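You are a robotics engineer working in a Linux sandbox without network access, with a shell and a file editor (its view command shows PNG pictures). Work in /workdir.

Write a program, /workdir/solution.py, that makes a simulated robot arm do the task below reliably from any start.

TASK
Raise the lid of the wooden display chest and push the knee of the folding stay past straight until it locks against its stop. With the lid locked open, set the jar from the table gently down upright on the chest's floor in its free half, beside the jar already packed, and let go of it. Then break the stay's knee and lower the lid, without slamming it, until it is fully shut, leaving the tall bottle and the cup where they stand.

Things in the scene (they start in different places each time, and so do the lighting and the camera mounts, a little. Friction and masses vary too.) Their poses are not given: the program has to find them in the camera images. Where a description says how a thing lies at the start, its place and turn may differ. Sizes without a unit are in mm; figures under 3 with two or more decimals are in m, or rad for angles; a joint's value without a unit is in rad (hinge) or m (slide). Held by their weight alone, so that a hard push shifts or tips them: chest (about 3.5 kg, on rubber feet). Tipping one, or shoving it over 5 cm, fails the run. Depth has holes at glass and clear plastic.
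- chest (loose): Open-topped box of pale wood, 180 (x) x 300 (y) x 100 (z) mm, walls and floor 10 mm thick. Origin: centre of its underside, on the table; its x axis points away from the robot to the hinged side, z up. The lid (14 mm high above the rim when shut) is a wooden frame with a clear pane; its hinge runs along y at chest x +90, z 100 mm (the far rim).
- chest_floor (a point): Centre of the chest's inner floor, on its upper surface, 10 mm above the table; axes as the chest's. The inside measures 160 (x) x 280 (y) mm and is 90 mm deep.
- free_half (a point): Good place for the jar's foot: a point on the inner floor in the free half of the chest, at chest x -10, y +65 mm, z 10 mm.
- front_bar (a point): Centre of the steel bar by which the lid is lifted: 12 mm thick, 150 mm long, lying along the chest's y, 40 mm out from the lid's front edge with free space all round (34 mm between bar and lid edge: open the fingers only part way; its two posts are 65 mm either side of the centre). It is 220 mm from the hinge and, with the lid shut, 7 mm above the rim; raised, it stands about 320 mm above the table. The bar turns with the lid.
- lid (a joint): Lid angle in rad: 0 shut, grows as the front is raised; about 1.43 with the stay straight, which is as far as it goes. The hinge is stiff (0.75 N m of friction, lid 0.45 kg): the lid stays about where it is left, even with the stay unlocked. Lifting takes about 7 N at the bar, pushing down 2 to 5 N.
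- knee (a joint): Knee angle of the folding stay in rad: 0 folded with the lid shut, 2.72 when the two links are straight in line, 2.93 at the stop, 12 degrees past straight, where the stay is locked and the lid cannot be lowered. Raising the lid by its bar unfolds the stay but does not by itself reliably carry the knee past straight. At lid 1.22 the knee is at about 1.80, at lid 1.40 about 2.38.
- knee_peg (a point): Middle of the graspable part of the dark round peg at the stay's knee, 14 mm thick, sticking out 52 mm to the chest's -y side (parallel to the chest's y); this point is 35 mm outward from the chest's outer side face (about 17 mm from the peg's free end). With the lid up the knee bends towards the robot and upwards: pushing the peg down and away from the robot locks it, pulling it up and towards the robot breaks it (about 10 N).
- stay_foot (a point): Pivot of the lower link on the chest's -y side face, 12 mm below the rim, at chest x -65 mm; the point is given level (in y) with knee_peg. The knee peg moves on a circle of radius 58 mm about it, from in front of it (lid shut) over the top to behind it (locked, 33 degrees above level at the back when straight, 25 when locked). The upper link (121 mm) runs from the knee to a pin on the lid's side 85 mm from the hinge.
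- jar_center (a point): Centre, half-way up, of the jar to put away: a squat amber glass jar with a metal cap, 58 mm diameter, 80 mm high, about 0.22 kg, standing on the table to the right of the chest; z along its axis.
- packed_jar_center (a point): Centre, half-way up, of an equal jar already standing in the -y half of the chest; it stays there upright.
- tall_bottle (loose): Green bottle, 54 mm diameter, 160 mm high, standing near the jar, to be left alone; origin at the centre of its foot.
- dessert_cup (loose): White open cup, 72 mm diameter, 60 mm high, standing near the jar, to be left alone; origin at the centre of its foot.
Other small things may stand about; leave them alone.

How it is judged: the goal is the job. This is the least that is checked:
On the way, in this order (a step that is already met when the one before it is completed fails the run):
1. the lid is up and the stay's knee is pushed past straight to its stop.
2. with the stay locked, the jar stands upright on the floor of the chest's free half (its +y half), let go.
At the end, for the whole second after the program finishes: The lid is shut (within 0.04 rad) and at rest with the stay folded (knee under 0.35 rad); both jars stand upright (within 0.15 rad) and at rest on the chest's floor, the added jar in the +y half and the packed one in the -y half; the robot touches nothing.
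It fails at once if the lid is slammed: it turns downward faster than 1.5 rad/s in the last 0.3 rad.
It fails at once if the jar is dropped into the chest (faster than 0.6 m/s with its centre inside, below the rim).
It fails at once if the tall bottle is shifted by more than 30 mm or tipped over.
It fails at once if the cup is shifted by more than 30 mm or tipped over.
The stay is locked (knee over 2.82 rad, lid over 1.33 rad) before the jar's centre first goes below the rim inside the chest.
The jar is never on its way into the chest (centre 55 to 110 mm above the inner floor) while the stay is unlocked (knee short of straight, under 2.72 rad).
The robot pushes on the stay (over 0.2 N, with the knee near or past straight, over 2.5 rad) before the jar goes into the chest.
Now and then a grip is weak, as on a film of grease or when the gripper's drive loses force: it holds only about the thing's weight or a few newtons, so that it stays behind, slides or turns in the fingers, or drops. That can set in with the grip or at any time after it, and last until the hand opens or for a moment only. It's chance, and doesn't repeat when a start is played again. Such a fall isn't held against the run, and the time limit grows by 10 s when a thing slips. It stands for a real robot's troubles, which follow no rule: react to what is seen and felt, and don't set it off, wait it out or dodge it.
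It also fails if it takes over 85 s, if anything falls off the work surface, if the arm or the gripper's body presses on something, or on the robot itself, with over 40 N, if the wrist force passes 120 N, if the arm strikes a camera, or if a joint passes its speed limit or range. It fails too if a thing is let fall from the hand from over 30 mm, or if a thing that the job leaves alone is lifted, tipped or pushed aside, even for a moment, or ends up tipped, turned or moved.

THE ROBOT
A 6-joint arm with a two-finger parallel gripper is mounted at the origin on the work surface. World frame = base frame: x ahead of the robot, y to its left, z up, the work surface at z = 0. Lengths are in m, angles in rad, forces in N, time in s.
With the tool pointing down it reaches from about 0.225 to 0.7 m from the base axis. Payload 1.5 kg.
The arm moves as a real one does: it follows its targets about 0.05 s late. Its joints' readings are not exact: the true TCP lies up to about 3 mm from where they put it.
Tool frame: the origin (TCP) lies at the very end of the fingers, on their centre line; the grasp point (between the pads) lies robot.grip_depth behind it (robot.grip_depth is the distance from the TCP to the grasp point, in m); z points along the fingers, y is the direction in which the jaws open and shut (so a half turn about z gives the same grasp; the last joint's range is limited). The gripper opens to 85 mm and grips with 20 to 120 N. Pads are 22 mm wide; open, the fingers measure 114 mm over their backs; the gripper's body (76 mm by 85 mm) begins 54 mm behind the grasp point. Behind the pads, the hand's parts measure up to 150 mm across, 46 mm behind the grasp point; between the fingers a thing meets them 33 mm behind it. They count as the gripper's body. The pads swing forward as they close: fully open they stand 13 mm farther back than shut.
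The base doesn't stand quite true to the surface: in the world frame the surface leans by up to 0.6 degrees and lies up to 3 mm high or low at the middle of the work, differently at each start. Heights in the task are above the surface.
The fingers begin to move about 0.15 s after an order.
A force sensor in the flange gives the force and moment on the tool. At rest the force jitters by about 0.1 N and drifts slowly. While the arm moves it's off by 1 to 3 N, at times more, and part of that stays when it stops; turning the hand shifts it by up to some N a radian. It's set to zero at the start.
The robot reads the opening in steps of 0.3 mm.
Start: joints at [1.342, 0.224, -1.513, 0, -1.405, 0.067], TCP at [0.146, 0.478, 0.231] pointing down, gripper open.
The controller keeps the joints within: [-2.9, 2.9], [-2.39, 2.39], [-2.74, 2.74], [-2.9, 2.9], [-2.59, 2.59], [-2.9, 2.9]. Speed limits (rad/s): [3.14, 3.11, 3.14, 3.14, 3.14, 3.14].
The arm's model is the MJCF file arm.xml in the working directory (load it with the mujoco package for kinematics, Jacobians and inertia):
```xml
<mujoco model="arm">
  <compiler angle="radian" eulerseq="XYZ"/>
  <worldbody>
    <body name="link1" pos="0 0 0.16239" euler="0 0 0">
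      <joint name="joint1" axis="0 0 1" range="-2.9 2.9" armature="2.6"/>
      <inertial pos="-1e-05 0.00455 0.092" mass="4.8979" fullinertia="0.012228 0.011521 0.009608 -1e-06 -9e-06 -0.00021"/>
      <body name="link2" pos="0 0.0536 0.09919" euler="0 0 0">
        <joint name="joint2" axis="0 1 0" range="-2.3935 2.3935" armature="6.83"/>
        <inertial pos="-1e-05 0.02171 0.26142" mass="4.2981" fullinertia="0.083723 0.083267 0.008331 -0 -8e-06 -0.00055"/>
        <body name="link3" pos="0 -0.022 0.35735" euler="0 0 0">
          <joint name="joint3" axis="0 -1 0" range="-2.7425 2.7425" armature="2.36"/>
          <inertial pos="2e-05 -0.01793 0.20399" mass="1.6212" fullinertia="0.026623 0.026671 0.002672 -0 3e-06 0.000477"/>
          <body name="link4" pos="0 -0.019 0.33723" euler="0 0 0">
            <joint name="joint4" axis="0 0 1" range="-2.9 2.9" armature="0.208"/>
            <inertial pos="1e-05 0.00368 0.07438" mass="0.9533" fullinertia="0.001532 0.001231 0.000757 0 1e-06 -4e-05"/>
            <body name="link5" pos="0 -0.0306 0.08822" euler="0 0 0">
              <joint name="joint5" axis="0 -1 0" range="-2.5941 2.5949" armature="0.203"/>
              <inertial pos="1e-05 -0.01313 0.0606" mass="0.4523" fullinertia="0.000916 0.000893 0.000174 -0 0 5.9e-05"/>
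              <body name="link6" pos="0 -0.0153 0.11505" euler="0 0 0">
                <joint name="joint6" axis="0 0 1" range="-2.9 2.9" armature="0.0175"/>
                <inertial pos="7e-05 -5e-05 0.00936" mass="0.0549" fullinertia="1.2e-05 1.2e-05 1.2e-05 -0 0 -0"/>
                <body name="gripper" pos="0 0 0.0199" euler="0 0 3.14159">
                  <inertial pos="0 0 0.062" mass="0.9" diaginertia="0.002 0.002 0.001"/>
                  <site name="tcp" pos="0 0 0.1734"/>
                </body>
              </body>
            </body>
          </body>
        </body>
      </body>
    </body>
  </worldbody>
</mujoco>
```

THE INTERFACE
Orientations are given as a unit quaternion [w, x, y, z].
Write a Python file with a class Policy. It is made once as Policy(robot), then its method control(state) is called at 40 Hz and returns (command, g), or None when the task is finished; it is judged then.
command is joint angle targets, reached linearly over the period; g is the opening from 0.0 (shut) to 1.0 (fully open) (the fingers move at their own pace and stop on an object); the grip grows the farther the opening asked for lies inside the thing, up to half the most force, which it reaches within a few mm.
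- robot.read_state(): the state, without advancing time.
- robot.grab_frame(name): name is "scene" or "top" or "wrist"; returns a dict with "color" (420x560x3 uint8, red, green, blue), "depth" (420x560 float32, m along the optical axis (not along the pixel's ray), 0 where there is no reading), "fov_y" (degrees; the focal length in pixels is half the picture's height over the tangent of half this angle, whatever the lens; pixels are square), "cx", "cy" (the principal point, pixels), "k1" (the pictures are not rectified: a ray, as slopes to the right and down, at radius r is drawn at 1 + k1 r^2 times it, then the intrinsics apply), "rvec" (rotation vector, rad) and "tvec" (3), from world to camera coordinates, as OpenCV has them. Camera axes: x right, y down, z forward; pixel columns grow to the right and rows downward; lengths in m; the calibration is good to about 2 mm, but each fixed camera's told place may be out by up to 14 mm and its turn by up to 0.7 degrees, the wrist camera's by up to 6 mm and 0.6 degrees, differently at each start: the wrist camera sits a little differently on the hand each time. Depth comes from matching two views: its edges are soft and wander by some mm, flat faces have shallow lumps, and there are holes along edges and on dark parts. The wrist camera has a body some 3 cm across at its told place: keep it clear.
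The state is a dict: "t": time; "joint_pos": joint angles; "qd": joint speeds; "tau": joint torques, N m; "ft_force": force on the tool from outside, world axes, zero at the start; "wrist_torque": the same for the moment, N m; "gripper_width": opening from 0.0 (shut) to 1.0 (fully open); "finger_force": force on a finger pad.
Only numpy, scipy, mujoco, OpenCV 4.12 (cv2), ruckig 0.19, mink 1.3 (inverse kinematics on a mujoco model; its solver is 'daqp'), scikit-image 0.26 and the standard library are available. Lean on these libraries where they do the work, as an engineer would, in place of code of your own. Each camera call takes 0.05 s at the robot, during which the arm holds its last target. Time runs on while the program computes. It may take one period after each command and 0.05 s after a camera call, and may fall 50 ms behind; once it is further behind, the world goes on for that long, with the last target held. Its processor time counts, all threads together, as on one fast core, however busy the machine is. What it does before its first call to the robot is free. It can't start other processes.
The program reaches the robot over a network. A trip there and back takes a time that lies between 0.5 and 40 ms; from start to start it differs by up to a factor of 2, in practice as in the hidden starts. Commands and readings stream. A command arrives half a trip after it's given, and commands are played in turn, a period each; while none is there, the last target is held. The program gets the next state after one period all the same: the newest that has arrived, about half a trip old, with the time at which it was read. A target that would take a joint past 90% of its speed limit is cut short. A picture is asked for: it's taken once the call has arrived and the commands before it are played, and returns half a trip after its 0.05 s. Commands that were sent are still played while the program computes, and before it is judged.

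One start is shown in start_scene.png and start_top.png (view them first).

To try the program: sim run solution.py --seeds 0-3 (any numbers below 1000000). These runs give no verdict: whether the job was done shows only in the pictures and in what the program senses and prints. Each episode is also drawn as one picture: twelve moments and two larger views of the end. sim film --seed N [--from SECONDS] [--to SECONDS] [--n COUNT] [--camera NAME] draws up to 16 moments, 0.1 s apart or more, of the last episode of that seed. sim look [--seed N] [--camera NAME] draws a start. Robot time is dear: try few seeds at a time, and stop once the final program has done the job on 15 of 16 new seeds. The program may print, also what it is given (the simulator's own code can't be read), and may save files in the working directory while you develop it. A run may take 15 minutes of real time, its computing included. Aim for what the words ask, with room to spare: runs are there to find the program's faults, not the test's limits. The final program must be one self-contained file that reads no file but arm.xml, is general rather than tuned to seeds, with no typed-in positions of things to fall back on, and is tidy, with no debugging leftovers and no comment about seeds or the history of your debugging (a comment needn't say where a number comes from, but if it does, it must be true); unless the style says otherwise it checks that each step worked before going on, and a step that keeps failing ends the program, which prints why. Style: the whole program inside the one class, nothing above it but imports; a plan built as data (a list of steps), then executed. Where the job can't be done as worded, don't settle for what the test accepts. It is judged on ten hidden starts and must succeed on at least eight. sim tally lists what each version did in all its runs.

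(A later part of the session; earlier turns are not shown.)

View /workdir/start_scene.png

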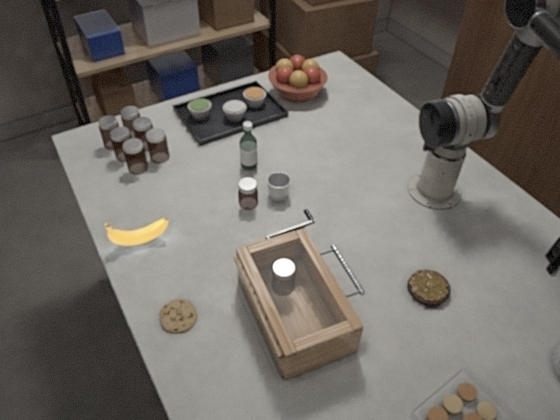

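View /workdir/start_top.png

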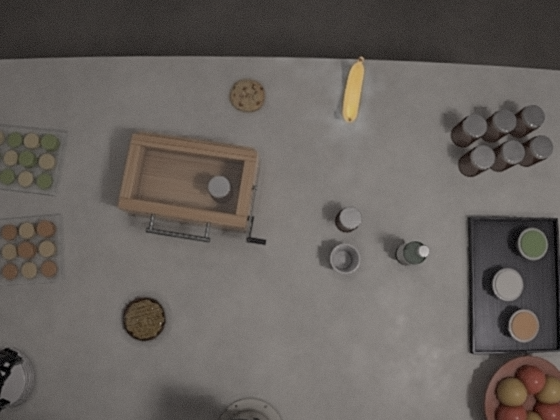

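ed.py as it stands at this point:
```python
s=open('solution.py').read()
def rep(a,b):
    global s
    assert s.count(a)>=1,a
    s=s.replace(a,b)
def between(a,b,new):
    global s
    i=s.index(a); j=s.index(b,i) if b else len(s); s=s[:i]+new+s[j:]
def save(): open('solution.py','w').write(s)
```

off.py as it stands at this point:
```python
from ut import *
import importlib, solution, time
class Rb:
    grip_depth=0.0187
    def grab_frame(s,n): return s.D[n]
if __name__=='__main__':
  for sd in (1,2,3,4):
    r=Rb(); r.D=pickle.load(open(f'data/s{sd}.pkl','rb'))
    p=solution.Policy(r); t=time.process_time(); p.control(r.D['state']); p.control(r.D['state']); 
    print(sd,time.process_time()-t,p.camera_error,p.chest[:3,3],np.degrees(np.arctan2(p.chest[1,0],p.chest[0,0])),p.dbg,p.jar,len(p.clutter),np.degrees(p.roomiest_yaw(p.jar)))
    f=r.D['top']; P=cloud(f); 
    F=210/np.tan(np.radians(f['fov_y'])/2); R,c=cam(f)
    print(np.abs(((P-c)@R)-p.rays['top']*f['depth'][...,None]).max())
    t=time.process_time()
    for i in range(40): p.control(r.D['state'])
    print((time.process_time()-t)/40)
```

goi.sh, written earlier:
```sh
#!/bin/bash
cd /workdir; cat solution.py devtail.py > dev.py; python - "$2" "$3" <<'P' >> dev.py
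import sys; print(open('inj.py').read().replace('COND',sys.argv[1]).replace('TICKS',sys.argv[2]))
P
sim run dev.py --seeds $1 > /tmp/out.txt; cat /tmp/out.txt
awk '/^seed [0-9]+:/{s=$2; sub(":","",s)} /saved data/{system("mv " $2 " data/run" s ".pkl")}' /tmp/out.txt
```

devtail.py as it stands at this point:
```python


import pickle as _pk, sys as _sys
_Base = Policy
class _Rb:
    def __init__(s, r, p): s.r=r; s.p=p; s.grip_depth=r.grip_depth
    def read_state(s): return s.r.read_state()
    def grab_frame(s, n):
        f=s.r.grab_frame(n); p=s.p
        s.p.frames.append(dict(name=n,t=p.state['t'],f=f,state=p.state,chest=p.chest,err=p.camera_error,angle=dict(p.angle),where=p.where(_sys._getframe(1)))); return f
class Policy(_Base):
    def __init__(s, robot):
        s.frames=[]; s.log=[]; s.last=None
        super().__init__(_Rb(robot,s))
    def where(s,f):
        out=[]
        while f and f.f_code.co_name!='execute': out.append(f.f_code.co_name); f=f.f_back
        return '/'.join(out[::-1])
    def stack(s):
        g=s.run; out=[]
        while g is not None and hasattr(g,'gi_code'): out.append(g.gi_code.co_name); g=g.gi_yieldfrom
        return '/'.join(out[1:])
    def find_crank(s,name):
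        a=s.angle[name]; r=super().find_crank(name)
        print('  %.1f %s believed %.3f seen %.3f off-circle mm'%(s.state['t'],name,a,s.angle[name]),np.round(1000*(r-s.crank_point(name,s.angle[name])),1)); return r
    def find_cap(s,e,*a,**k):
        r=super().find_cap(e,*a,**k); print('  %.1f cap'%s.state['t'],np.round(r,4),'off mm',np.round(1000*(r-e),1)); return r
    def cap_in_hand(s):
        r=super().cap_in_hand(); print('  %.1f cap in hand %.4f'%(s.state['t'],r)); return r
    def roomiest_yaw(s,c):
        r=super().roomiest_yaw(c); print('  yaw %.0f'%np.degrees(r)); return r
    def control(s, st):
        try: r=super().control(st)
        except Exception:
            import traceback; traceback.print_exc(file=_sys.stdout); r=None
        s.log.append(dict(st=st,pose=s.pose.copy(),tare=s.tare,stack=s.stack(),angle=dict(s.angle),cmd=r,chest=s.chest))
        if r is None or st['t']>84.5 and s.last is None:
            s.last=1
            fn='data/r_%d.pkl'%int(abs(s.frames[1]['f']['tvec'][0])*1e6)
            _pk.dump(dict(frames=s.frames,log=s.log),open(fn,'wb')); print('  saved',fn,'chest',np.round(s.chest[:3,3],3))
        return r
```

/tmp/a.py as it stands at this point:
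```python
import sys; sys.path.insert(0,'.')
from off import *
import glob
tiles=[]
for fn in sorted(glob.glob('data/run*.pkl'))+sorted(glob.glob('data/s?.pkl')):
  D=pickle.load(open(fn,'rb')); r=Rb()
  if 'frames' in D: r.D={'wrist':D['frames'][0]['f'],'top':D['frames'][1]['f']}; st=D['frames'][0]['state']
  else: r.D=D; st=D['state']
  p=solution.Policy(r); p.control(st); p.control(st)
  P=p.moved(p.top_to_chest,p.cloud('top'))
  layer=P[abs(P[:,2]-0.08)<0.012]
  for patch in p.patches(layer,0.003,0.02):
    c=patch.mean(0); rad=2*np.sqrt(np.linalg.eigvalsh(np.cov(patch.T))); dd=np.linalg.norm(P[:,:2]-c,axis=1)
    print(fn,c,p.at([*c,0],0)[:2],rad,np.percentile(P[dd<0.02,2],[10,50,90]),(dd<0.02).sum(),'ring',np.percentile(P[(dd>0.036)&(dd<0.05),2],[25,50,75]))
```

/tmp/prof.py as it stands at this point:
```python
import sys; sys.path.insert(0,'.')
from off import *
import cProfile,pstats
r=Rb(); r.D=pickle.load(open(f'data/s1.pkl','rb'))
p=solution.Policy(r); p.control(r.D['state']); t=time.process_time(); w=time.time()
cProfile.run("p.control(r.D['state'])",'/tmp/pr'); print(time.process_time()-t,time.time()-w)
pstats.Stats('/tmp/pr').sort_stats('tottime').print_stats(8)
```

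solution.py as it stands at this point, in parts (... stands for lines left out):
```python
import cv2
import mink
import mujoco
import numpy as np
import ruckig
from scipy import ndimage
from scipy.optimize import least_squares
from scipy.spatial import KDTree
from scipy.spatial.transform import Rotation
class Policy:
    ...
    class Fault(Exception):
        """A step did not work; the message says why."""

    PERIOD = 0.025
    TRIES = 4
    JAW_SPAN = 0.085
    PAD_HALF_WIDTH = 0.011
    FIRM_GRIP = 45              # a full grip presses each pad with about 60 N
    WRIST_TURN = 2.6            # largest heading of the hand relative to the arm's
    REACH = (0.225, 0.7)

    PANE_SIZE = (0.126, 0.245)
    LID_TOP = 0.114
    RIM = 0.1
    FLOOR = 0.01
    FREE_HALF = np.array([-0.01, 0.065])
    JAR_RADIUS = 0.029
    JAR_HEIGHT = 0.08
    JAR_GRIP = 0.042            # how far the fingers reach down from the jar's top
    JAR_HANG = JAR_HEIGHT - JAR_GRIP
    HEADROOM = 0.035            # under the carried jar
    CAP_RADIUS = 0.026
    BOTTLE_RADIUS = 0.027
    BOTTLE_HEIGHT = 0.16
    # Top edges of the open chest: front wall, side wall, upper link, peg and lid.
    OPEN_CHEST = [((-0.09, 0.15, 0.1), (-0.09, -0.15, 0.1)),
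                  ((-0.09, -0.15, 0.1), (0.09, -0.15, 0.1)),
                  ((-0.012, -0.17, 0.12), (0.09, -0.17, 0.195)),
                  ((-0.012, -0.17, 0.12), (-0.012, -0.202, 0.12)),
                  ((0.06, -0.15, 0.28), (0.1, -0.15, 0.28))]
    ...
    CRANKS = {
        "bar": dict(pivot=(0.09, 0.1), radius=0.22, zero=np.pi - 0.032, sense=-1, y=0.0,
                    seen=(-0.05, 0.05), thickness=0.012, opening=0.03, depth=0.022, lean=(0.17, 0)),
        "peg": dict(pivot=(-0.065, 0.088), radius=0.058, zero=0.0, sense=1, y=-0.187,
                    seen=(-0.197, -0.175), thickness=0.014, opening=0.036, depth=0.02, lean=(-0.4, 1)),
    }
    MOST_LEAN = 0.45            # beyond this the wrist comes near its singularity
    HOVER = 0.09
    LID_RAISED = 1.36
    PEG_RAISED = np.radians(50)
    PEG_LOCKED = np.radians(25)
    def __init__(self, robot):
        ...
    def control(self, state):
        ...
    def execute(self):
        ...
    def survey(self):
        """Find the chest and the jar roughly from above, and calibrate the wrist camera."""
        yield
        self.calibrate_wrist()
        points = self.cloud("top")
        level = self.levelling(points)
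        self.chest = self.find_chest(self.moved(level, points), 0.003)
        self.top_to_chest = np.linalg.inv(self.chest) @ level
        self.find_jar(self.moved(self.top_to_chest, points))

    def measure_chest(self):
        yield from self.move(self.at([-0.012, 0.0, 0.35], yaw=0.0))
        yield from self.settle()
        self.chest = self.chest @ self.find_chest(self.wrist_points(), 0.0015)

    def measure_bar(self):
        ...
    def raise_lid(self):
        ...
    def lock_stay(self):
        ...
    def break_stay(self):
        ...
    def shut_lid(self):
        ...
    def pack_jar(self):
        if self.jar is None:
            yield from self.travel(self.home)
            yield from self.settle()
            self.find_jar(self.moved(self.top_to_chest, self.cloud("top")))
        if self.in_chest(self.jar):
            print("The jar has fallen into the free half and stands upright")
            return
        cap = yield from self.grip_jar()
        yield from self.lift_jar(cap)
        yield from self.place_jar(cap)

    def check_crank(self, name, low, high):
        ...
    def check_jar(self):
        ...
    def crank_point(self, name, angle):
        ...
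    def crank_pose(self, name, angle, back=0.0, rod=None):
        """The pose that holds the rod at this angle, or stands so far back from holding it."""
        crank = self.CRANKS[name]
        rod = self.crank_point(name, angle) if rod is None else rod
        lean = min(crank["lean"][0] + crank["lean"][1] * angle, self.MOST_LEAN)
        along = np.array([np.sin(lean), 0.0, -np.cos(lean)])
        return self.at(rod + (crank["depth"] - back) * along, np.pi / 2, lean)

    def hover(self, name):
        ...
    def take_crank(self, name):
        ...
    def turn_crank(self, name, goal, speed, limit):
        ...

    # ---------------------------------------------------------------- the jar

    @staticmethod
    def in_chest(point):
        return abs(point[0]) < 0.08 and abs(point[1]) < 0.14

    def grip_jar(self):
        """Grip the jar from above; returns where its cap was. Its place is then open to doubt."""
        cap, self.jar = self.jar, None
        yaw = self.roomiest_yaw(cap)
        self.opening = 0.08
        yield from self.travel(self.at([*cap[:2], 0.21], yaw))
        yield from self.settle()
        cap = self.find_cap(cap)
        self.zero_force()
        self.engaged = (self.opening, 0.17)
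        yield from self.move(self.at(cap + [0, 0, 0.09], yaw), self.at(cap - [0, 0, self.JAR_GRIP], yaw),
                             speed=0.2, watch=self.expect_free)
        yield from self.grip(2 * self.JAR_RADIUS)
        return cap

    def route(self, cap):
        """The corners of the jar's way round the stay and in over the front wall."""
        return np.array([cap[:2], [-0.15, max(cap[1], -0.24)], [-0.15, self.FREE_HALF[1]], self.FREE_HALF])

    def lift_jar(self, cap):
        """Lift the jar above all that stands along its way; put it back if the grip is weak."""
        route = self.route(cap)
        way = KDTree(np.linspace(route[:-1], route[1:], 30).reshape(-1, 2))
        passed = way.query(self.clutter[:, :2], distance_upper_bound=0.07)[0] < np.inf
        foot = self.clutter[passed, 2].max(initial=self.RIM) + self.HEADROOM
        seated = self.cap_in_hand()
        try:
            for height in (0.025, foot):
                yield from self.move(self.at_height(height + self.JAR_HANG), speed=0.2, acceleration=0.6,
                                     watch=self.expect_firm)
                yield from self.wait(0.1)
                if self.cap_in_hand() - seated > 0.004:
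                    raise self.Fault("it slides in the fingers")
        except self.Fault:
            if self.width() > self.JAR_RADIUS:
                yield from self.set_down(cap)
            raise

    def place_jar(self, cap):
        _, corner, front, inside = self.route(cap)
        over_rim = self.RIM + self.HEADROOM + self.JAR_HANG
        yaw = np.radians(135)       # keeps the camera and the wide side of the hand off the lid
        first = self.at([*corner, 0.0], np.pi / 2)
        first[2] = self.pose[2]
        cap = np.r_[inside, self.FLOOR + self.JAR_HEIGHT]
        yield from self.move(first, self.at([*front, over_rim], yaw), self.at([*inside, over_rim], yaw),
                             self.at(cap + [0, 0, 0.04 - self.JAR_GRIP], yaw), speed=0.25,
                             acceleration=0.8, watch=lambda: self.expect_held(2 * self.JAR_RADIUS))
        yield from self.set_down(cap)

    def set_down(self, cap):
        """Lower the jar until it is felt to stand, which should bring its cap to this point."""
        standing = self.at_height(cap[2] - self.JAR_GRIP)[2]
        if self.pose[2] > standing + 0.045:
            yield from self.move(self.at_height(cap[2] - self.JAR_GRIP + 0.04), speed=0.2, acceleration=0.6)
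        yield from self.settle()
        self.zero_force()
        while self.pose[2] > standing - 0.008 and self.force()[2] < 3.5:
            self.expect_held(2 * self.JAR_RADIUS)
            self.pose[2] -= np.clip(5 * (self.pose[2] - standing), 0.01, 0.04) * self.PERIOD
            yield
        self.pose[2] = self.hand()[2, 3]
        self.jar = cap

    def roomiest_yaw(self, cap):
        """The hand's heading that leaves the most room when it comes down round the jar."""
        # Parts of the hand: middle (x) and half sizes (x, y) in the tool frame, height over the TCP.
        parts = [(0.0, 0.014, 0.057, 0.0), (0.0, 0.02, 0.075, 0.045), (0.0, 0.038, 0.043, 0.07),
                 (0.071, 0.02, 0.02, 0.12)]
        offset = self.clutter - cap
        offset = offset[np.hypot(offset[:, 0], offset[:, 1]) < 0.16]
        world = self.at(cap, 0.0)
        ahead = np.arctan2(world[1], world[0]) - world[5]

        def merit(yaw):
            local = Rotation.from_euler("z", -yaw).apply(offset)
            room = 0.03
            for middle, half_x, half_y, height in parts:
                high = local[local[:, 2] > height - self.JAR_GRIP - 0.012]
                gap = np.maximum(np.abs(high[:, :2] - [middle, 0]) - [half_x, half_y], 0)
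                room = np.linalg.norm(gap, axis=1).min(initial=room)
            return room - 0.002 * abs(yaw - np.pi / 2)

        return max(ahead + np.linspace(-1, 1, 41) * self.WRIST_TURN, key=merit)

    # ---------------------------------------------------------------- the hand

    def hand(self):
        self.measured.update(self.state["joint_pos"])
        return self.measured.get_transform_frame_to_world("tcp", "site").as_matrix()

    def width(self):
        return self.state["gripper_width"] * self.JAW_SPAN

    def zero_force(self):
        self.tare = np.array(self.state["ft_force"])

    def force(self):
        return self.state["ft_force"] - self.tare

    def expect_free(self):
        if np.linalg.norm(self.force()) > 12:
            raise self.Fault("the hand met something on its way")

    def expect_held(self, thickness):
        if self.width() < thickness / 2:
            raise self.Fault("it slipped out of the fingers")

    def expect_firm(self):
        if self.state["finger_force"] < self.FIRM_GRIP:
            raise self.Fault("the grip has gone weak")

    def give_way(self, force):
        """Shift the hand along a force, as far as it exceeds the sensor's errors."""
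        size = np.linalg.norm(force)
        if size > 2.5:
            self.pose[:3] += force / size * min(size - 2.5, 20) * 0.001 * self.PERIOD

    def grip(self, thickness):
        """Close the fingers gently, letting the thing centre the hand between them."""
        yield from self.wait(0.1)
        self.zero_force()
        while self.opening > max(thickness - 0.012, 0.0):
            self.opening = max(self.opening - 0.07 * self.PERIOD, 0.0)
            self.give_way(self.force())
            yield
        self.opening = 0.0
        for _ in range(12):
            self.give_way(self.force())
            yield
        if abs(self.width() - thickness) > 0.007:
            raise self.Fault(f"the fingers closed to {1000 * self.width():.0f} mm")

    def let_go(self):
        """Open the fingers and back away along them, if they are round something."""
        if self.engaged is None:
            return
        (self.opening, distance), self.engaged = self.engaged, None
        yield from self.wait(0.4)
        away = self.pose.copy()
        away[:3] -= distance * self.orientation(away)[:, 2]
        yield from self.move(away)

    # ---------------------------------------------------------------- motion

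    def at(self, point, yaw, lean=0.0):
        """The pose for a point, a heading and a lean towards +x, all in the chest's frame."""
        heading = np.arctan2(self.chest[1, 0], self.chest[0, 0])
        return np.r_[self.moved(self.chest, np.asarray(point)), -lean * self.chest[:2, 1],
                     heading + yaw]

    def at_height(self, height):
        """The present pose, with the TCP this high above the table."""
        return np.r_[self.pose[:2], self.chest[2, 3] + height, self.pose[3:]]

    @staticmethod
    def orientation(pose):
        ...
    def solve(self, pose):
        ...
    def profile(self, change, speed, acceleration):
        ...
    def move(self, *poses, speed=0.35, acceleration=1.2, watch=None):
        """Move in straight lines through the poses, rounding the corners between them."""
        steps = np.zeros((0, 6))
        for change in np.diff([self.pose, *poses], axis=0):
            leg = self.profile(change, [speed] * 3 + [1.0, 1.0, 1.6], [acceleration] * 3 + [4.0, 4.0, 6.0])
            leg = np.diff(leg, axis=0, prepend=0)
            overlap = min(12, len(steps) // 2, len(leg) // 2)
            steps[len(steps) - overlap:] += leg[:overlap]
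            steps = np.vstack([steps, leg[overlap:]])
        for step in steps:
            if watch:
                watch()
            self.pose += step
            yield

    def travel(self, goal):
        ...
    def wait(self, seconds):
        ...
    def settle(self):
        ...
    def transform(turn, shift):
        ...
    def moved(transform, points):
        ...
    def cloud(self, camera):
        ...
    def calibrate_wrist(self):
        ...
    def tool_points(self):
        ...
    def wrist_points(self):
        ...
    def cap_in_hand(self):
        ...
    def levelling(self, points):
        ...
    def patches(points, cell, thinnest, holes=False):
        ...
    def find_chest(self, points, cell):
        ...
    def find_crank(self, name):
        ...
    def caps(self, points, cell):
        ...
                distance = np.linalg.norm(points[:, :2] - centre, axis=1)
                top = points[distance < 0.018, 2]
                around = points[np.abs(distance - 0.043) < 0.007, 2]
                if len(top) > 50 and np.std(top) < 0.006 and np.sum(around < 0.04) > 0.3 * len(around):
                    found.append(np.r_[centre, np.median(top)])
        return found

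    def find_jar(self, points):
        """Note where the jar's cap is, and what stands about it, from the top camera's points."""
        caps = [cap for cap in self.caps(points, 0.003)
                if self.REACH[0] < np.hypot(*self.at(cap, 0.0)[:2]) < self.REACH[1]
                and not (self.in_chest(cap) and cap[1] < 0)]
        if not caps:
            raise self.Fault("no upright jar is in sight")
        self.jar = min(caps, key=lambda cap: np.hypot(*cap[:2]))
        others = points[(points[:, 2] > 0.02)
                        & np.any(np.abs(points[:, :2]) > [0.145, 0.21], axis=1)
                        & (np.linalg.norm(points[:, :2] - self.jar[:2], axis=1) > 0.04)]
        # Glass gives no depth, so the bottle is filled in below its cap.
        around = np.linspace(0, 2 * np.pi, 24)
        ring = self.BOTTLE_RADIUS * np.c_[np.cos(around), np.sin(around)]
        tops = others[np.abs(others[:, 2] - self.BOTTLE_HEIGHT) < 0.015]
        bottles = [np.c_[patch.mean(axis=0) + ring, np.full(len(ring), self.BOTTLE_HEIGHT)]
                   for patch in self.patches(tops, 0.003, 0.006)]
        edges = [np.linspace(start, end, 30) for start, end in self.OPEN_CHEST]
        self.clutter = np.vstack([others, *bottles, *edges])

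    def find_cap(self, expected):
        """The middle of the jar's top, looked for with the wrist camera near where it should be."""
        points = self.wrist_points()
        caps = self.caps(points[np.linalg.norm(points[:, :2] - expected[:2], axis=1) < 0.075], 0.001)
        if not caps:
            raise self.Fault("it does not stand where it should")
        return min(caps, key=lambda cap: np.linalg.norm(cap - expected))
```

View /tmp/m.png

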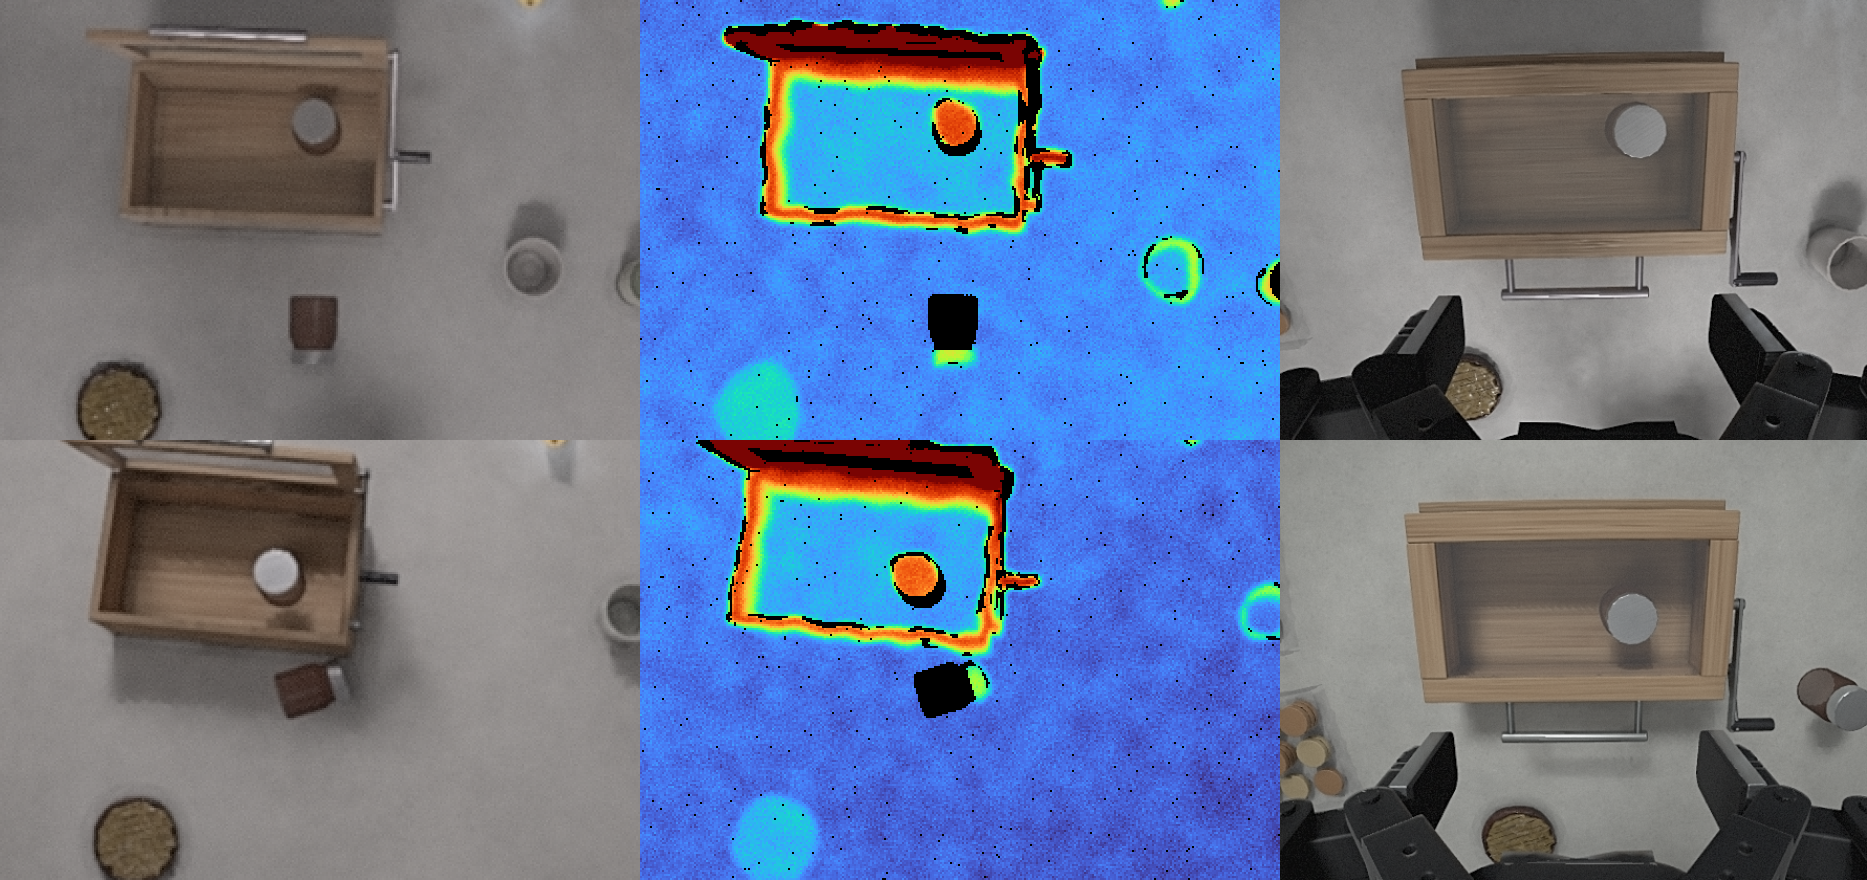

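```bash
cd /workdir; python - <<'E'
from ed import *
rep('''            self.find_jar(self.moved(self.top_to_chest, self.cloud("top")))
        if self.in_chest''','''            points = self.moved(self.top_to_chest, self.cloud("top"))
            if not self.find_jar(points):
                yield from self.stand_jar_up(points)
        if self.in_chest''')
rep('''        self.find_jar(self.moved(self.top_to_chest, points))
''','''        if not self.find_jar(self.moved(self.top_to_chest, points)):
            raise self.Fault("no jar is in sight")
''')
between("    def grip_jar","    # ---------------------------------------------------------------- the hand",'''    def grip_jar(self):
        """Grip the jar from above; returns where its cap was. Its place is then open to doubt."""
        cap, self.jar = self.jar, None
        down = np.array([0, 0, -self.JAR_GRIP])
        yaw = self.roomiest(cap + down, np.radians(np.arange(-180, 270, 7.5)))
        yield from self.look_down(cap[:2], yaw)
        cap = self.find_cap(cap)
        yield from self.grip_from_above(cap + down, yaw)
        return cap

    def look_down(self, place, yaw):
        self.opening = self.JAR_OPENING
        yield from self.travel(self.at([*place, 0.21], yaw))
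        yield from self.settle()

    def grip_from_above(self, tcp, yaw):
        self.zero_force()
        self.engaged = (self.JAR_OPENING, 0.17)
        yield from self.move(self.at([*tcp[:2], 0.2], yaw))
        yield from self.move(self.at(tcp, yaw), speed=0.2, watch=self.expect_free)
        yield from self.grip(2 * self.JAR_RADIUS)

    def route(self, cap):
        """The corners of the jar's way round the stay and in over the front wall."""
        return np.array([cap[:2], [self.LANE, max(cap[1], -0.24)], [self.LANE, self.FREE_HALF[1]],
                         self.FREE_HALF])

    def clear_height(self, route):
        """How high the jar's underside must be to pass over all that stands along a route."""
        way = KDTree(np.linspace(route[:-1], route[1:], 30).reshape(-1, 2))
        passed = way.query(self.clutter[:, :2], distance_upper_bound=0.07)[0] < np.inf
        return self.clutter[passed, 2].max(initial=0.02) + self.HEADROOM

    def lift_jar(self, cap):
        """Lift the jar, first a little and then fully; put it back if the grip is weak."""
        seated = self.cap_in_hand()
        try:
            for height in (0.025, self.clear_height(self.route(cap))):
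                yield from self.carry(self.at_height(height + self.JAR_HANG), watch=self.expect_firm)
                yield from self.wait(0.1)
                if self.cap_in_hand() - seated > 0.004:
                    raise self.Fault("it slides in the fingers")
        except self.Fault:
            yield from self.set_down(cap[2] - self.JAR_GRIP)
            self.jar = cap
            raise

    def place_jar(self, cap):
        _, corner, front, inside = self.route(cap)
        over_rim = self.RIM + self.HEADROOM + self.JAR_HANG
        standing = self.FLOOR + self.JAR_HANG
        yaw = np.radians(135)       # keeps the camera and the wide side of the hand off the lid
        yield from self.carry(self.at([*corner, self.pose[2] - self.chest[2, 3]], np.pi / 2),
                              self.at([*front, over_rim], yaw), self.at([*inside, over_rim], yaw),
                              self.at([*inside, standing + 0.04], yaw))
        yield from self.set_down(standing)
        self.jar = np.r_[inside, self.FLOOR + self.JAR_HEIGHT]

    def carry(self, *poses, watch=None):
        yield from self.move(*poses, speed=0.25, acceleration=0.7, watch=watch or self.expect_jar)

    def set_down(self, height):
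        """Lower the jar until it is felt to rest, which should be with the TCP at this height."""
        resting = self.at_height(height)[2]
        if self.pose[2] > resting + 0.045:
            yield from self.carry(self.at_height(height + 0.04))
        yield from self.settle()
        self.zero_force()
        while self.pose[2] > resting - 0.008 and self.force()[2] < 3.5:
            self.expect_jar()
            self.pose[2] -= np.clip(5 * (self.pose[2] - resting), 0.01, 0.04) * self.PERIOD
            yield
        self.pose[2] = self.hand()[2, 3]

    def stand_jar_up(self, points):
        """Lay the fallen jar along the chest's front where there is room, and tip it upright."""
        past_axis, below_top = 0.016, 0.03
        lying = self.JAR_RADIUS - past_axis
        centre, axis = self.find_fallen(points)
        self.note_clutter(points, centre)
        heading = np.arctan2(axis[1], axis[0])
        yaw = self.roomiest(np.r_[centre, lying], heading + np.pi * np.arange(-1, 3))
        camera = np.array([np.cos(yaw), np.sin(yaw)])
        yield from self.look_down(centre - self.CAMERA_OFFSET * camera, yaw)
        centre, axis = self.find_fallen(self.wrist_points())
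        side = np.sign(axis @ camera)
        yaw += np.arcsin(side * (camera[0] * axis[1] - camera[1] * axis[0]))
        hold = centre + (self.JAR_HEIGHT / 2 - below_top) * axis
        yield from self.grip_from_above(np.r_[hold, lying], yaw)

        spot = self.free_spot(points, centre)
        height = self.clear_height(np.array([hold, spot])) + lying
        yield from self.carry(self.at_height(height))
        yield from self.carry(self.at([*spot, height], np.pi / 2))
        yield from self.set_down(lying)

        def aslant(height, towards):
            along = np.sqrt(0.5) * np.array([0, towards, -1])
            return self.at(np.r_[spot, height] + past_axis * along, np.pi / 2, (0, towards * np.pi / 4))

        self.opening = self.JAR_OPENING
        yield from self.wait(0.3)
        yield from self.move(aslant(self.JAR_RADIUS, -side))
        yield from self.grip(2 * self.JAR_RADIUS)
        yield from self.carry(aslant(0.075, -side), aslant(0.075, side))
        yield from self.set_down(self.JAR_HEIGHT - below_top - past_axis * np.sqrt(0.5))
        yield from self.let_go()
        self.jar = np.r_[spot, self.JAR_HEIGHT]

    def free_spot(self, points, jar):
        """The barest place on the table before the chest; of equals, the nearest to the jar."""
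        things = points[(points[:, 2] > 0.009) & (np.linalg.norm(points[:, :2] - jar, axis=1) > 0.06)]
        things = KDTree(things[:, :2])
        spots = [np.array([x, y]) for x in (-0.2, -0.18) for y in np.arange(-0.04, 0.25, 0.02)]
        return min(spots, key=lambda spot: things.query_ball_point(spot, 0.075, return_length=True)
                   + 100 * np.linalg.norm(spot - jar))

    def roomiest(self, tcp, yaws):
        """Of these headings, the one that leaves the open hand most room to come down to tcp."""
        offset = self.clutter - tcp
        offset = offset[np.hypot(offset[:, 0], offset[:, 1]) < 0.16]
        world = self.at(tcp, 0.0)
        ahead = np.arctan2(world[1], world[0]) - world[5]

        def room(yaw):
            local = Rotation.from_euler("z", -yaw).apply(offset)
            least = 0.03
            for middle, half_x, half_y, height in self.HAND:
                high = local[local[:, 2] > height - 0.012]
                gap = np.maximum(np.abs(high[:, :2] - [middle, 0]) - [half_x, half_y], 0)
                least = np.linalg.norm(gap, axis=1).min(initial=least)
            return least

        best = max(yaws[np.abs(yaws - ahead) < self.WRIST_TURN],
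                   key=lambda yaw: room(yaw) - 0.002 * abs(yaw - np.pi / 2))
        self.dbg = room(best)
        if room(best) == 0:
            raise self.Fault("there is no room for the hand round it")
        return best

''')
rep("    def expect_firm",'''    def expect_jar(self):
        self.expect_held(2 * self.JAR_RADIUS)

    def expect_firm''')
between("    def at(self","    def at_height",'''    def at(self, point, yaw, lean=(0.0, 0.0)):
        """The pose for a point, a heading and the fingers' lean to x and y, in the chest's frame."""
        heading = np.arctan2(self.chest[1, 0], self.chest[0, 0])
        return np.r_[self.moved(self.chest, np.asarray(point)),
                     self.chest[:2, :2] @ [lean[1], -lean[0]], heading + yaw]

''')
rep("np.pi / 2, lean)","np.pi / 2, (lean, 0))")
between("    def find_jar","        others = points",'''    def find_jar(self, points):
        """Note where the upright jar's cap is, from the top camera's points; False if nowhere."""
        caps = [cap for cap in self.caps(points, 0.003)
                if self.in_reach(cap) and not (self.in_chest(cap) and cap[1] < 0)]
        if caps:
            self.jar = min(caps, key=lambda cap: np.hypot(*cap[:2]))
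            self.note_clutter(points, self.jar[:2])
        return bool(caps)

    def find_fallen(self, points):
        """The centre of the jar lying on the table, and the direction to its cap.

        It shows as a hole in the table with no readings in the middle and the cap at one end.
        """
        for hole in self.patches(points[np.abs(points[:, 2]) < 0.012], 0.003, 0.03, holes=True):
            centre = hole.mean(axis=0)
            size = np.sqrt(12 * np.linalg.eigvalsh(np.cov(hole.T)))
            if np.allclose(size, [0.06, 0.084], atol=0.016) and self.in_reach(centre):
                distance = np.linalg.norm(points[:, :2] - centre, axis=1)
                cap = points[(distance < 0.048) & (points[:, 2] > 0.025)]
                if len(cap) > 10 and np.median(cap[:, 2]) < 0.06 and np.sum(distance < 0.015) < 5:
                    axis = cap[:, :2].mean(axis=0) - centre
                    return centre, axis / np.linalg.norm(axis)
        raise self.Fault("it neither stands nor lies clear on the table")

    def note_clutter(self, points, jar):
        """Keep points on the tops of all that the hand and the jar must stay clear of."""
''')
rep("np.linalg.norm(points[:, :2] - self.jar[:2], axis=1) > 0.04)]","np.linalg.norm(points[:, :2] - jar, axis=1) > 0.048)]")
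rep("    def grip_jar",'''    def in_reach(self, point):
        distance = np.hypot(*self.at([*point[:2], 0.0], 0.0)[:2])
        return self.REACH[0] < distance < self.REACH[1]

    def grip_jar''')
rep("    WRIST_TURN = ",'''    CAMERA_OFFSET = 0.071
    # Boxes round the fingers, their linkage, the body and the camera: the middle (x) and half
    # sizes (x, y) in the tool frame, and how far behind the TCP they begin.
    HAND = [(0.0, 0.014, 0.057, 0.0), (0.0, 0.02, 0.075, 0.05), (0.0, 0.038, 0.043, 0.07),
            (CAMERA_OFFSET, 0.02, 0.02, 0.12)]
    WRIST_TURN = ''')
rep("    CAP_RADIUS =","    JAR_OPENING = 0.08\n    LANE = -0.19                # the x at which the jar is carried past the chest's front\n    CAP_RADIUS =")
rep("self.at([-0.012, 0.0, 0.35], yaw=0.0)","self.at([-0.02, 0.0, 0.35], yaw=0.0)")
rep('''        yield from self.move(self.at([*tcp[:2], 0.2], yaw))
        yield from self.move(self.at(tcp, yaw), speed=0.2, watch=self.expect_free)
''','''        yield from self.move(self.at([*tcp[:2], 0.19], yaw), self.at(tcp, yaw), speed=0.2,
                             watch=self.expect_free)
''')
save()
s=open('devtail.py').read()
s=s.replace("""    def roomiest_yaw(s,c):
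        r=super().roomiest_yaw(c); print('  yaw %.0f'%np.degrees(r)); return r""","""    def roomiest(s,*a):
        r=super().roomiest(*a); print('  yaw %.0f room %.3f'%(np.degrees(r),s.dbg)); return r
    def find_fallen(s,*a):
        r=super().find_fallen(*a); print('  %.1f fallen'%s.state['t'],np.round(r,4).tolist()); return r""")
open('devtail.py','w').write(s)
E
cat > /tmp/a.py <<'E'
import sys; sys.path.insert(0,'.')
from off import *
import glob
for fn in sorted(glob.glob('data/run*.pkl')):
  D=pickle.load(open(fn,'rb')); r=Rb()
  r.D={'wrist':D['frames'][0]['f'],'top':D['frames'][1]['f']}; st=D['frames'][0]['state']
  p=solution.Policy(r); p.control(st); p.control(st)
  y=p.roomiest(p.jar-[0,0,.042],np.radians(np.arange(-180,270,7.5))); print(fn,p.jar,np.degrees(y),p.dbg,p.clear_height(p.route(p.jar)))
  for F in D['frames']:
    if F['name']!='top': continue
    r.D['top']=F['f']; P=p.moved(p.top_to_chest,p.cloud('top'))
    try:
        c,a=p.find_fallen(P); print('  fallen',F['t'],c,a,p.free_spot(P,c)); p.note_clutter(P,c); print(p.roomiest(np.r_[c,0.013],np.arctan2(a[1],a[0])+np.pi*np.arange(-1,3)),p.dbg)
    except p.Fault as e: print('  ',F['t'],e)
r=Rb(); r.D=pickle.load(open(f'data/s1.pkl','rb'))
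for (x,y,yaw) in ((0.495,0.29,0.14),(0.62,0.06,-0.14),(0.55,0.0,0.1)):
  for sy in (-0.04,0.24):
    p=solution.Policy(r); p.control(r.D['state'])
    p.chest=p.transform(Ro.from_euler('z',yaw).as_matrix(),[x,y,0]); q0=p.solve(p.pose)
    for l in (0,-1,1,-1):
        v=0;e=0; pose=p.at([-0.2,sy,0.04],np.pi/2,(0,l*np.pi/4))
        for _ in p.move(pose): q=p.solve(p.pose); v=np.maximum(v,abs(q-q0)*40); q0=q; e=max(e,np.linalg.norm(fk(q)[0]-p.pose[:3]))
        if l: print(x,y,sy,l,q,round(e,4),v.max().round(2))
E
python /tmp/a.py
```

```text
data/run1.pkl [-0.0717 -0.5239  0.0829] 112.5 0.03 0.135
   0.0167 it neither stands nor lies clear on the table
data/run11.pkl [-0.1114 -0.3472  0.0804] 67.5 0.03 0.135
   0.0167 it neither stands nor lies clear on the table
   27.6833 it neither stands nor lies clear on the table
data/run2.pkl [-0.0599 -0.4617  0.0802] -22.5 0.029326664889518884 0.1993693436540387
   0.0083 it neither stands nor lies clear on the table
data/run3.pkl [-0.1375 -0.2837  0.081 ] 90.0 0.03 0.135
   0.0167 it neither stands nor lies clear on the table
data/run4.pkl [ 0.0471 -0.3344  0.0827] 90.0 0.03 0.20172685682114813
   0.0167 it neither stands nor lies clear on the table
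data/run5.pkl [-0.0068 -0.3614  0.0828] -172.5 0.021766427688576673 0.195
   0.0083 it neither stands nor lies clear on the table
data/run6.pkl [ 0.0231 -0.4803  0.0808] 97.5 0.03 0.135
   0.0167 it neither stands nor lies clear on the table
  fallen 30.3583 [-0.2057 -0.0741] [-0.979  -0.2039] [-0.2  -0.04]
0.2053848556432425 0.028268954343733457
  fallen 30.6417 [-0.2058 -0.0743] [-0.968  -0.2511] [-0.2  -0.04]
0.25379107305638327 0.02919057359670299
  fallen 30.925 [-0.2058 -0.0739] [-0.9869 -0.1612] [-0.2  -0.04]
0.1618809358473028 0.029695906400186357
data/run7.pkl [-0.1172 -0.3155  0.0821] 90.0 0.03 0.135
   0.0167 it neither stands nor lies clear on the table
  fallen 28.9333 [-0.129  -0.1074] [ 0.4942 -0.8694] [-0.18  0.04]
   28.9333 there is no room for the hand round it
  fallen 29.2167 [-0.1142 -0.5991] [-0.3727  0.9279] [-0.18 -0.04]
-1.1888642253874586 0.03
   29.4917 it neither stands nor lies clear on the table
data/run9.pkl [-0.0615 -0.44    0.0794] -75.0 0.023780488826610012 0.2011986806527248
   0.0167 it neither stands nor lies clear on the table
0.495 0.29 -0.04 -1 [ 1.0714  0.6195 -1.7606 -0.439  -1.4502 -0.4276] 0.0 1.03
0.495 0.29 -0.04 1 [ 0.0614  0.2484 -2.1947  0.9564 -1.0405 -2.3038] 0.0 1.91
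0.495 0.29 -0.04 -1 [ 1.0714  0.6195 -1.7606 -0.439  -1.4502 -0.4276] 0.0 1.91
0.495 0.29 0.24 -1 [ 1.2972  1.2665 -0.6009 -0.3173 -1.9961 -0.4356] 0.0 1.35
0.495 0.29 0.24 1 [ 0.7745  0.4014 -1.9586  1.2322 -0.6482 -1.9202] 0.0 2.55
0.495 0.29 0.24 -1 [ 1.2972  1.2665 -0.6009 -0.3173 -1.9961 -0.4356] 0.0 2.56
0.62 0.06 -0.04 -1 [ 0.5842  0.6254 -1.7625 -0.5705 -1.3745 -0.5499] 0.0 1.19
0.62 0.06 -0.04 1 [-0.3675  0.4275 -1.9417  0.848  -1.1645 -2.3083] 0.0 1.59
0.62 0.06 -0.04 -1 [ 0.5842  0.6254 -1.7625 -0.5705 -1.3745 -0.5499] 0.0 1.59
0.62 0.06 0.24 -1 [ 0.8804  1.1575 -0.8074 -0.3961 -1.8597 -0.528 ] 0.0 1.09
0.62 0.06 0.24 1 [ 0.2698  0.4622 -1.87    1.1156 -0.8068 -1.975 ] 0.0 2.0
0.62 0.06 0.24 -1 [ 0.8804  1.1575 -0.8074 -0.3961 -1.8597 -0.528 ] 0.0 2.0
0.55 0.0 -0.04 -1 [ 0.4911  0.3226 -2.2586 -0.8248 -1.0977 -0.5848] 0.0 1.76
0.55 0.0 -0.04 1 [-0.579   0.5212 -1.8156  0.5925 -1.3997 -2.5361] 0.0 1.77
0.55 0.0 -0.04 -1 [ 0.4911  0.3226 -2.2586 -0.8248 -1.0977 -0.5848] 0.0 1.77
0.55 0.0 0.24 -1 [ 1.0138  0.6526 -1.7058 -0.4493 -1.4645 -0.4482] 0.0 1.01
0.55 0.0 0.24 1 [ 0.0445  0.2815 -2.1486  0.9627 -1.0357 -2.2815] 0.0 1.85
0.55 0.0 0.24 -1 [ 1.0138  0.6526 -1.7058 -0.4493 -1.4645 -0.4482] 0.0 1.85
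```

```bash
cd /workdir; python - <<'E'
from ed import *
rep('''                if len(cap) > 10 and np.median(cap[:, 2]) < 0.06 and np.sum(distance < 0.015) < 5:
''','''                low = len(cap) > 10 and np.median(cap[:, 2]) < 0.06 and points[distance < 0.08, 2].max() < 0.13
                if low and np.sum(distance < 0.015) < 5:
''')
rep("least = 0.03","least = 0.02")
rep("[1.0, 1.0, 1.6]","[0.7, 0.7, 1.6]")
save()
E
python /tmp/a.py | grep -A3 'run[57]'; ./goi.sh 7,8 "'place_jar' in k and c[1]>-0.17" 6
```

```text
data/run5.pkl [-0.0068 -0.3614  0.0828] -172.5 0.02 0.195
   0.0083 it neither stands nor lies clear on the table
data/run6.pkl [ 0.0231 -0.4803  0.0808] 90.0 0.02 0.135
   0.0167 it neither stands nor lies clear on the table
--
data/run7.pkl [-0.1172 -0.3155  0.0821] 90.0 0.02 0.135
   0.0167 it neither stands nor lies clear on the table
  fallen 28.9333 [-0.129  -0.1074] [ 0.4942 -0.8694] [-0.18  0.04]
   28.9333 there is no room for the hand round it
seed 7: ran (74.43 s, 0.1 s of it while the program computed)
  peaks (forces smoothed over 0.04 s; joint_speed as a share of its limit): {'wrist_N': 27.46, 'joint_speed': 0.61}
  printed:
      4.4 bar believed 0.000 seen 0.004 off-circle mm [-0.1  0.   0. ]
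      4.7 bar believed 0.000 seen 0.000 off-circle mm [-0.1  0.   0. ]
      11.2 bar believed 1.360 seen 1.369 off-circle mm [-0.1  0.   0.5]
      13.0 peg believed 0.873 seen 0.971 off-circle mm [-2.1  0.  -3.1]
      18.4 peg believed 0.436 seen 0.405 off-circle mm [-0.2  0.  -0.1]
      yaw 90 room 0.020
      19.7 cap [-0.1231 -0.3151  0.0773] off mm [-5.9  0.4 -4.8]
      22.0 cap in hand -0.0426
      22.7 cap in hand -0.0426
      23.8 cap in hand -0.0426
      INJECT at 24.94 [-0.19  -0.169  0.173]
    25.5 s: could not pack the jar: it slipped out of the fingers
      28.9 fallen [[-0.1949, -0.11], [-0.2366, -0.9716]]
      yaw 76 room 0.020
      31.2 fallen [[-0.1993, -0.1132], [-0.1233, -0.9924]]
      yaw 90 room 0.020
      47.0 cap [-0.1988 -0.0421  0.0795] off mm [ 1.2 -2.1 -0.5]
      49.3 cap in hand -0.0421
      50.0 cap in hand -0.0421
      51.1 cap in hand -0.0420
      57.6 cap [-0.0108  0.0657  0.0911] off mm [-0.8  0.7  1.1]
      59.3 peg believed 0.405 seen 0.405 off-circle mm [-0.1  0.  -0. ]
      64.1 peg believed 0.873 seen 0.912 off-circle mm [-1.1  0.  -1.5]
      66.0 bar believed 1.369 seen 1.377 off-circle mm [-0.   0.   0.3]
      73.0 bar believed 0.000 seen 0.000 off-circle mm [ 1.6  0.  -0.1]
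    73.0 s: the jar is packed and the lid is shut
      saved data/r_52347.pkl chest [0.594 0.156 0.004]
seed 8: ran (81.18 s, 0.06 s of it while the program computed)
  peaks (forces smoothed over 0.04 s; joint_speed as a share of its limit): {'wrist_N': 26.28, 'joint_speed': 0.71}
  printed:
      4.4 bar believed 0.000 seen 0.008 off-circle mm [-0.8  0.   0. ]
      4.7 bar believed 0.000 seen 0.000 off-circle mm [ 0.2  0.  -0. ]
      11.2 bar believed 1.360 seen 1.370 off-circle mm [ 0.2  0.  -1.1]
      13.2 peg believed 0.873 seen 0.948 off-circle mm [-0.8  0.  -1.2]
      18.6 peg believed 0.436 seen 0.421 off-circle mm [-0.6  0.  -0.3]
      yaw 90 room 0.020
      20.2 cap [-0.2789 -0.4068  0.0808] off mm [-3.3  2.8 -1.3]
      22.5 cap in hand -0.0422
      23.2 cap in hand -0.0422
      24.4 cap in hand -0.0422
      INJECT at 25.87 [-0.19  -0.169  0.173]
    26.4 s: could not pack the jar: it slipped out of the fingers
      29.9 fallen [[-0.302, -0.0679], [-0.8911, 0.4539]]
    29.9 s: could not pack the jar: there is no room for the hand round it
      30.2 fallen [[-0.3037, -0.0684], [-0.9518, 0.3067]]
      yaw -18 room 0.010
    32.3 s: could not pack the jar: it neither stands nor lies clear on the table
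      34.4 fallen [[-0.3039, -0.0678], [-0.899, 0.4379]]
      yaw 154 room 0.007
      36.6 fallen [[-0.3003, -0.0664], [-0.9281, 0.3723]]
      yaw 90 room 0.020
      53.5 cap [-0.1978 -0.0363  0.0804] off mm [2.2 3.7 0.4]
      55.8 cap in hand -0.0417
      56.5 cap in hand -0.0417
      57.6 cap in hand -0.0417
      64.3 cap [-0.0087  0.066   0.0898] off mm [ 1.3  1.  -0.2]
      66.0 peg believed 0.421 seen 0.422 off-circle mm [-0.6  0.  -0.3]
      70.8 peg believed 0.873 seen 0.910 off-circle mm [-0.8  0.  -1. ]
      72.7 bar believed 1.370 seen 1.383 off-circle mm [ 0.2  0.  -1.2]
      79.8 bar believed 0.000 seen -0.000 off-circle mm [ 0.1  0.  -0. ]
    79.8 s: the jar is packed and the lid is shut
      saved data/r_84157.pkl chest [0.603 0.157 0.001]
seed 7 drawn, picture: /workdir/pics/film_17_7.png
seed 8 drawn, picture: /workdir/pics/film_17_8.png
2 run
```

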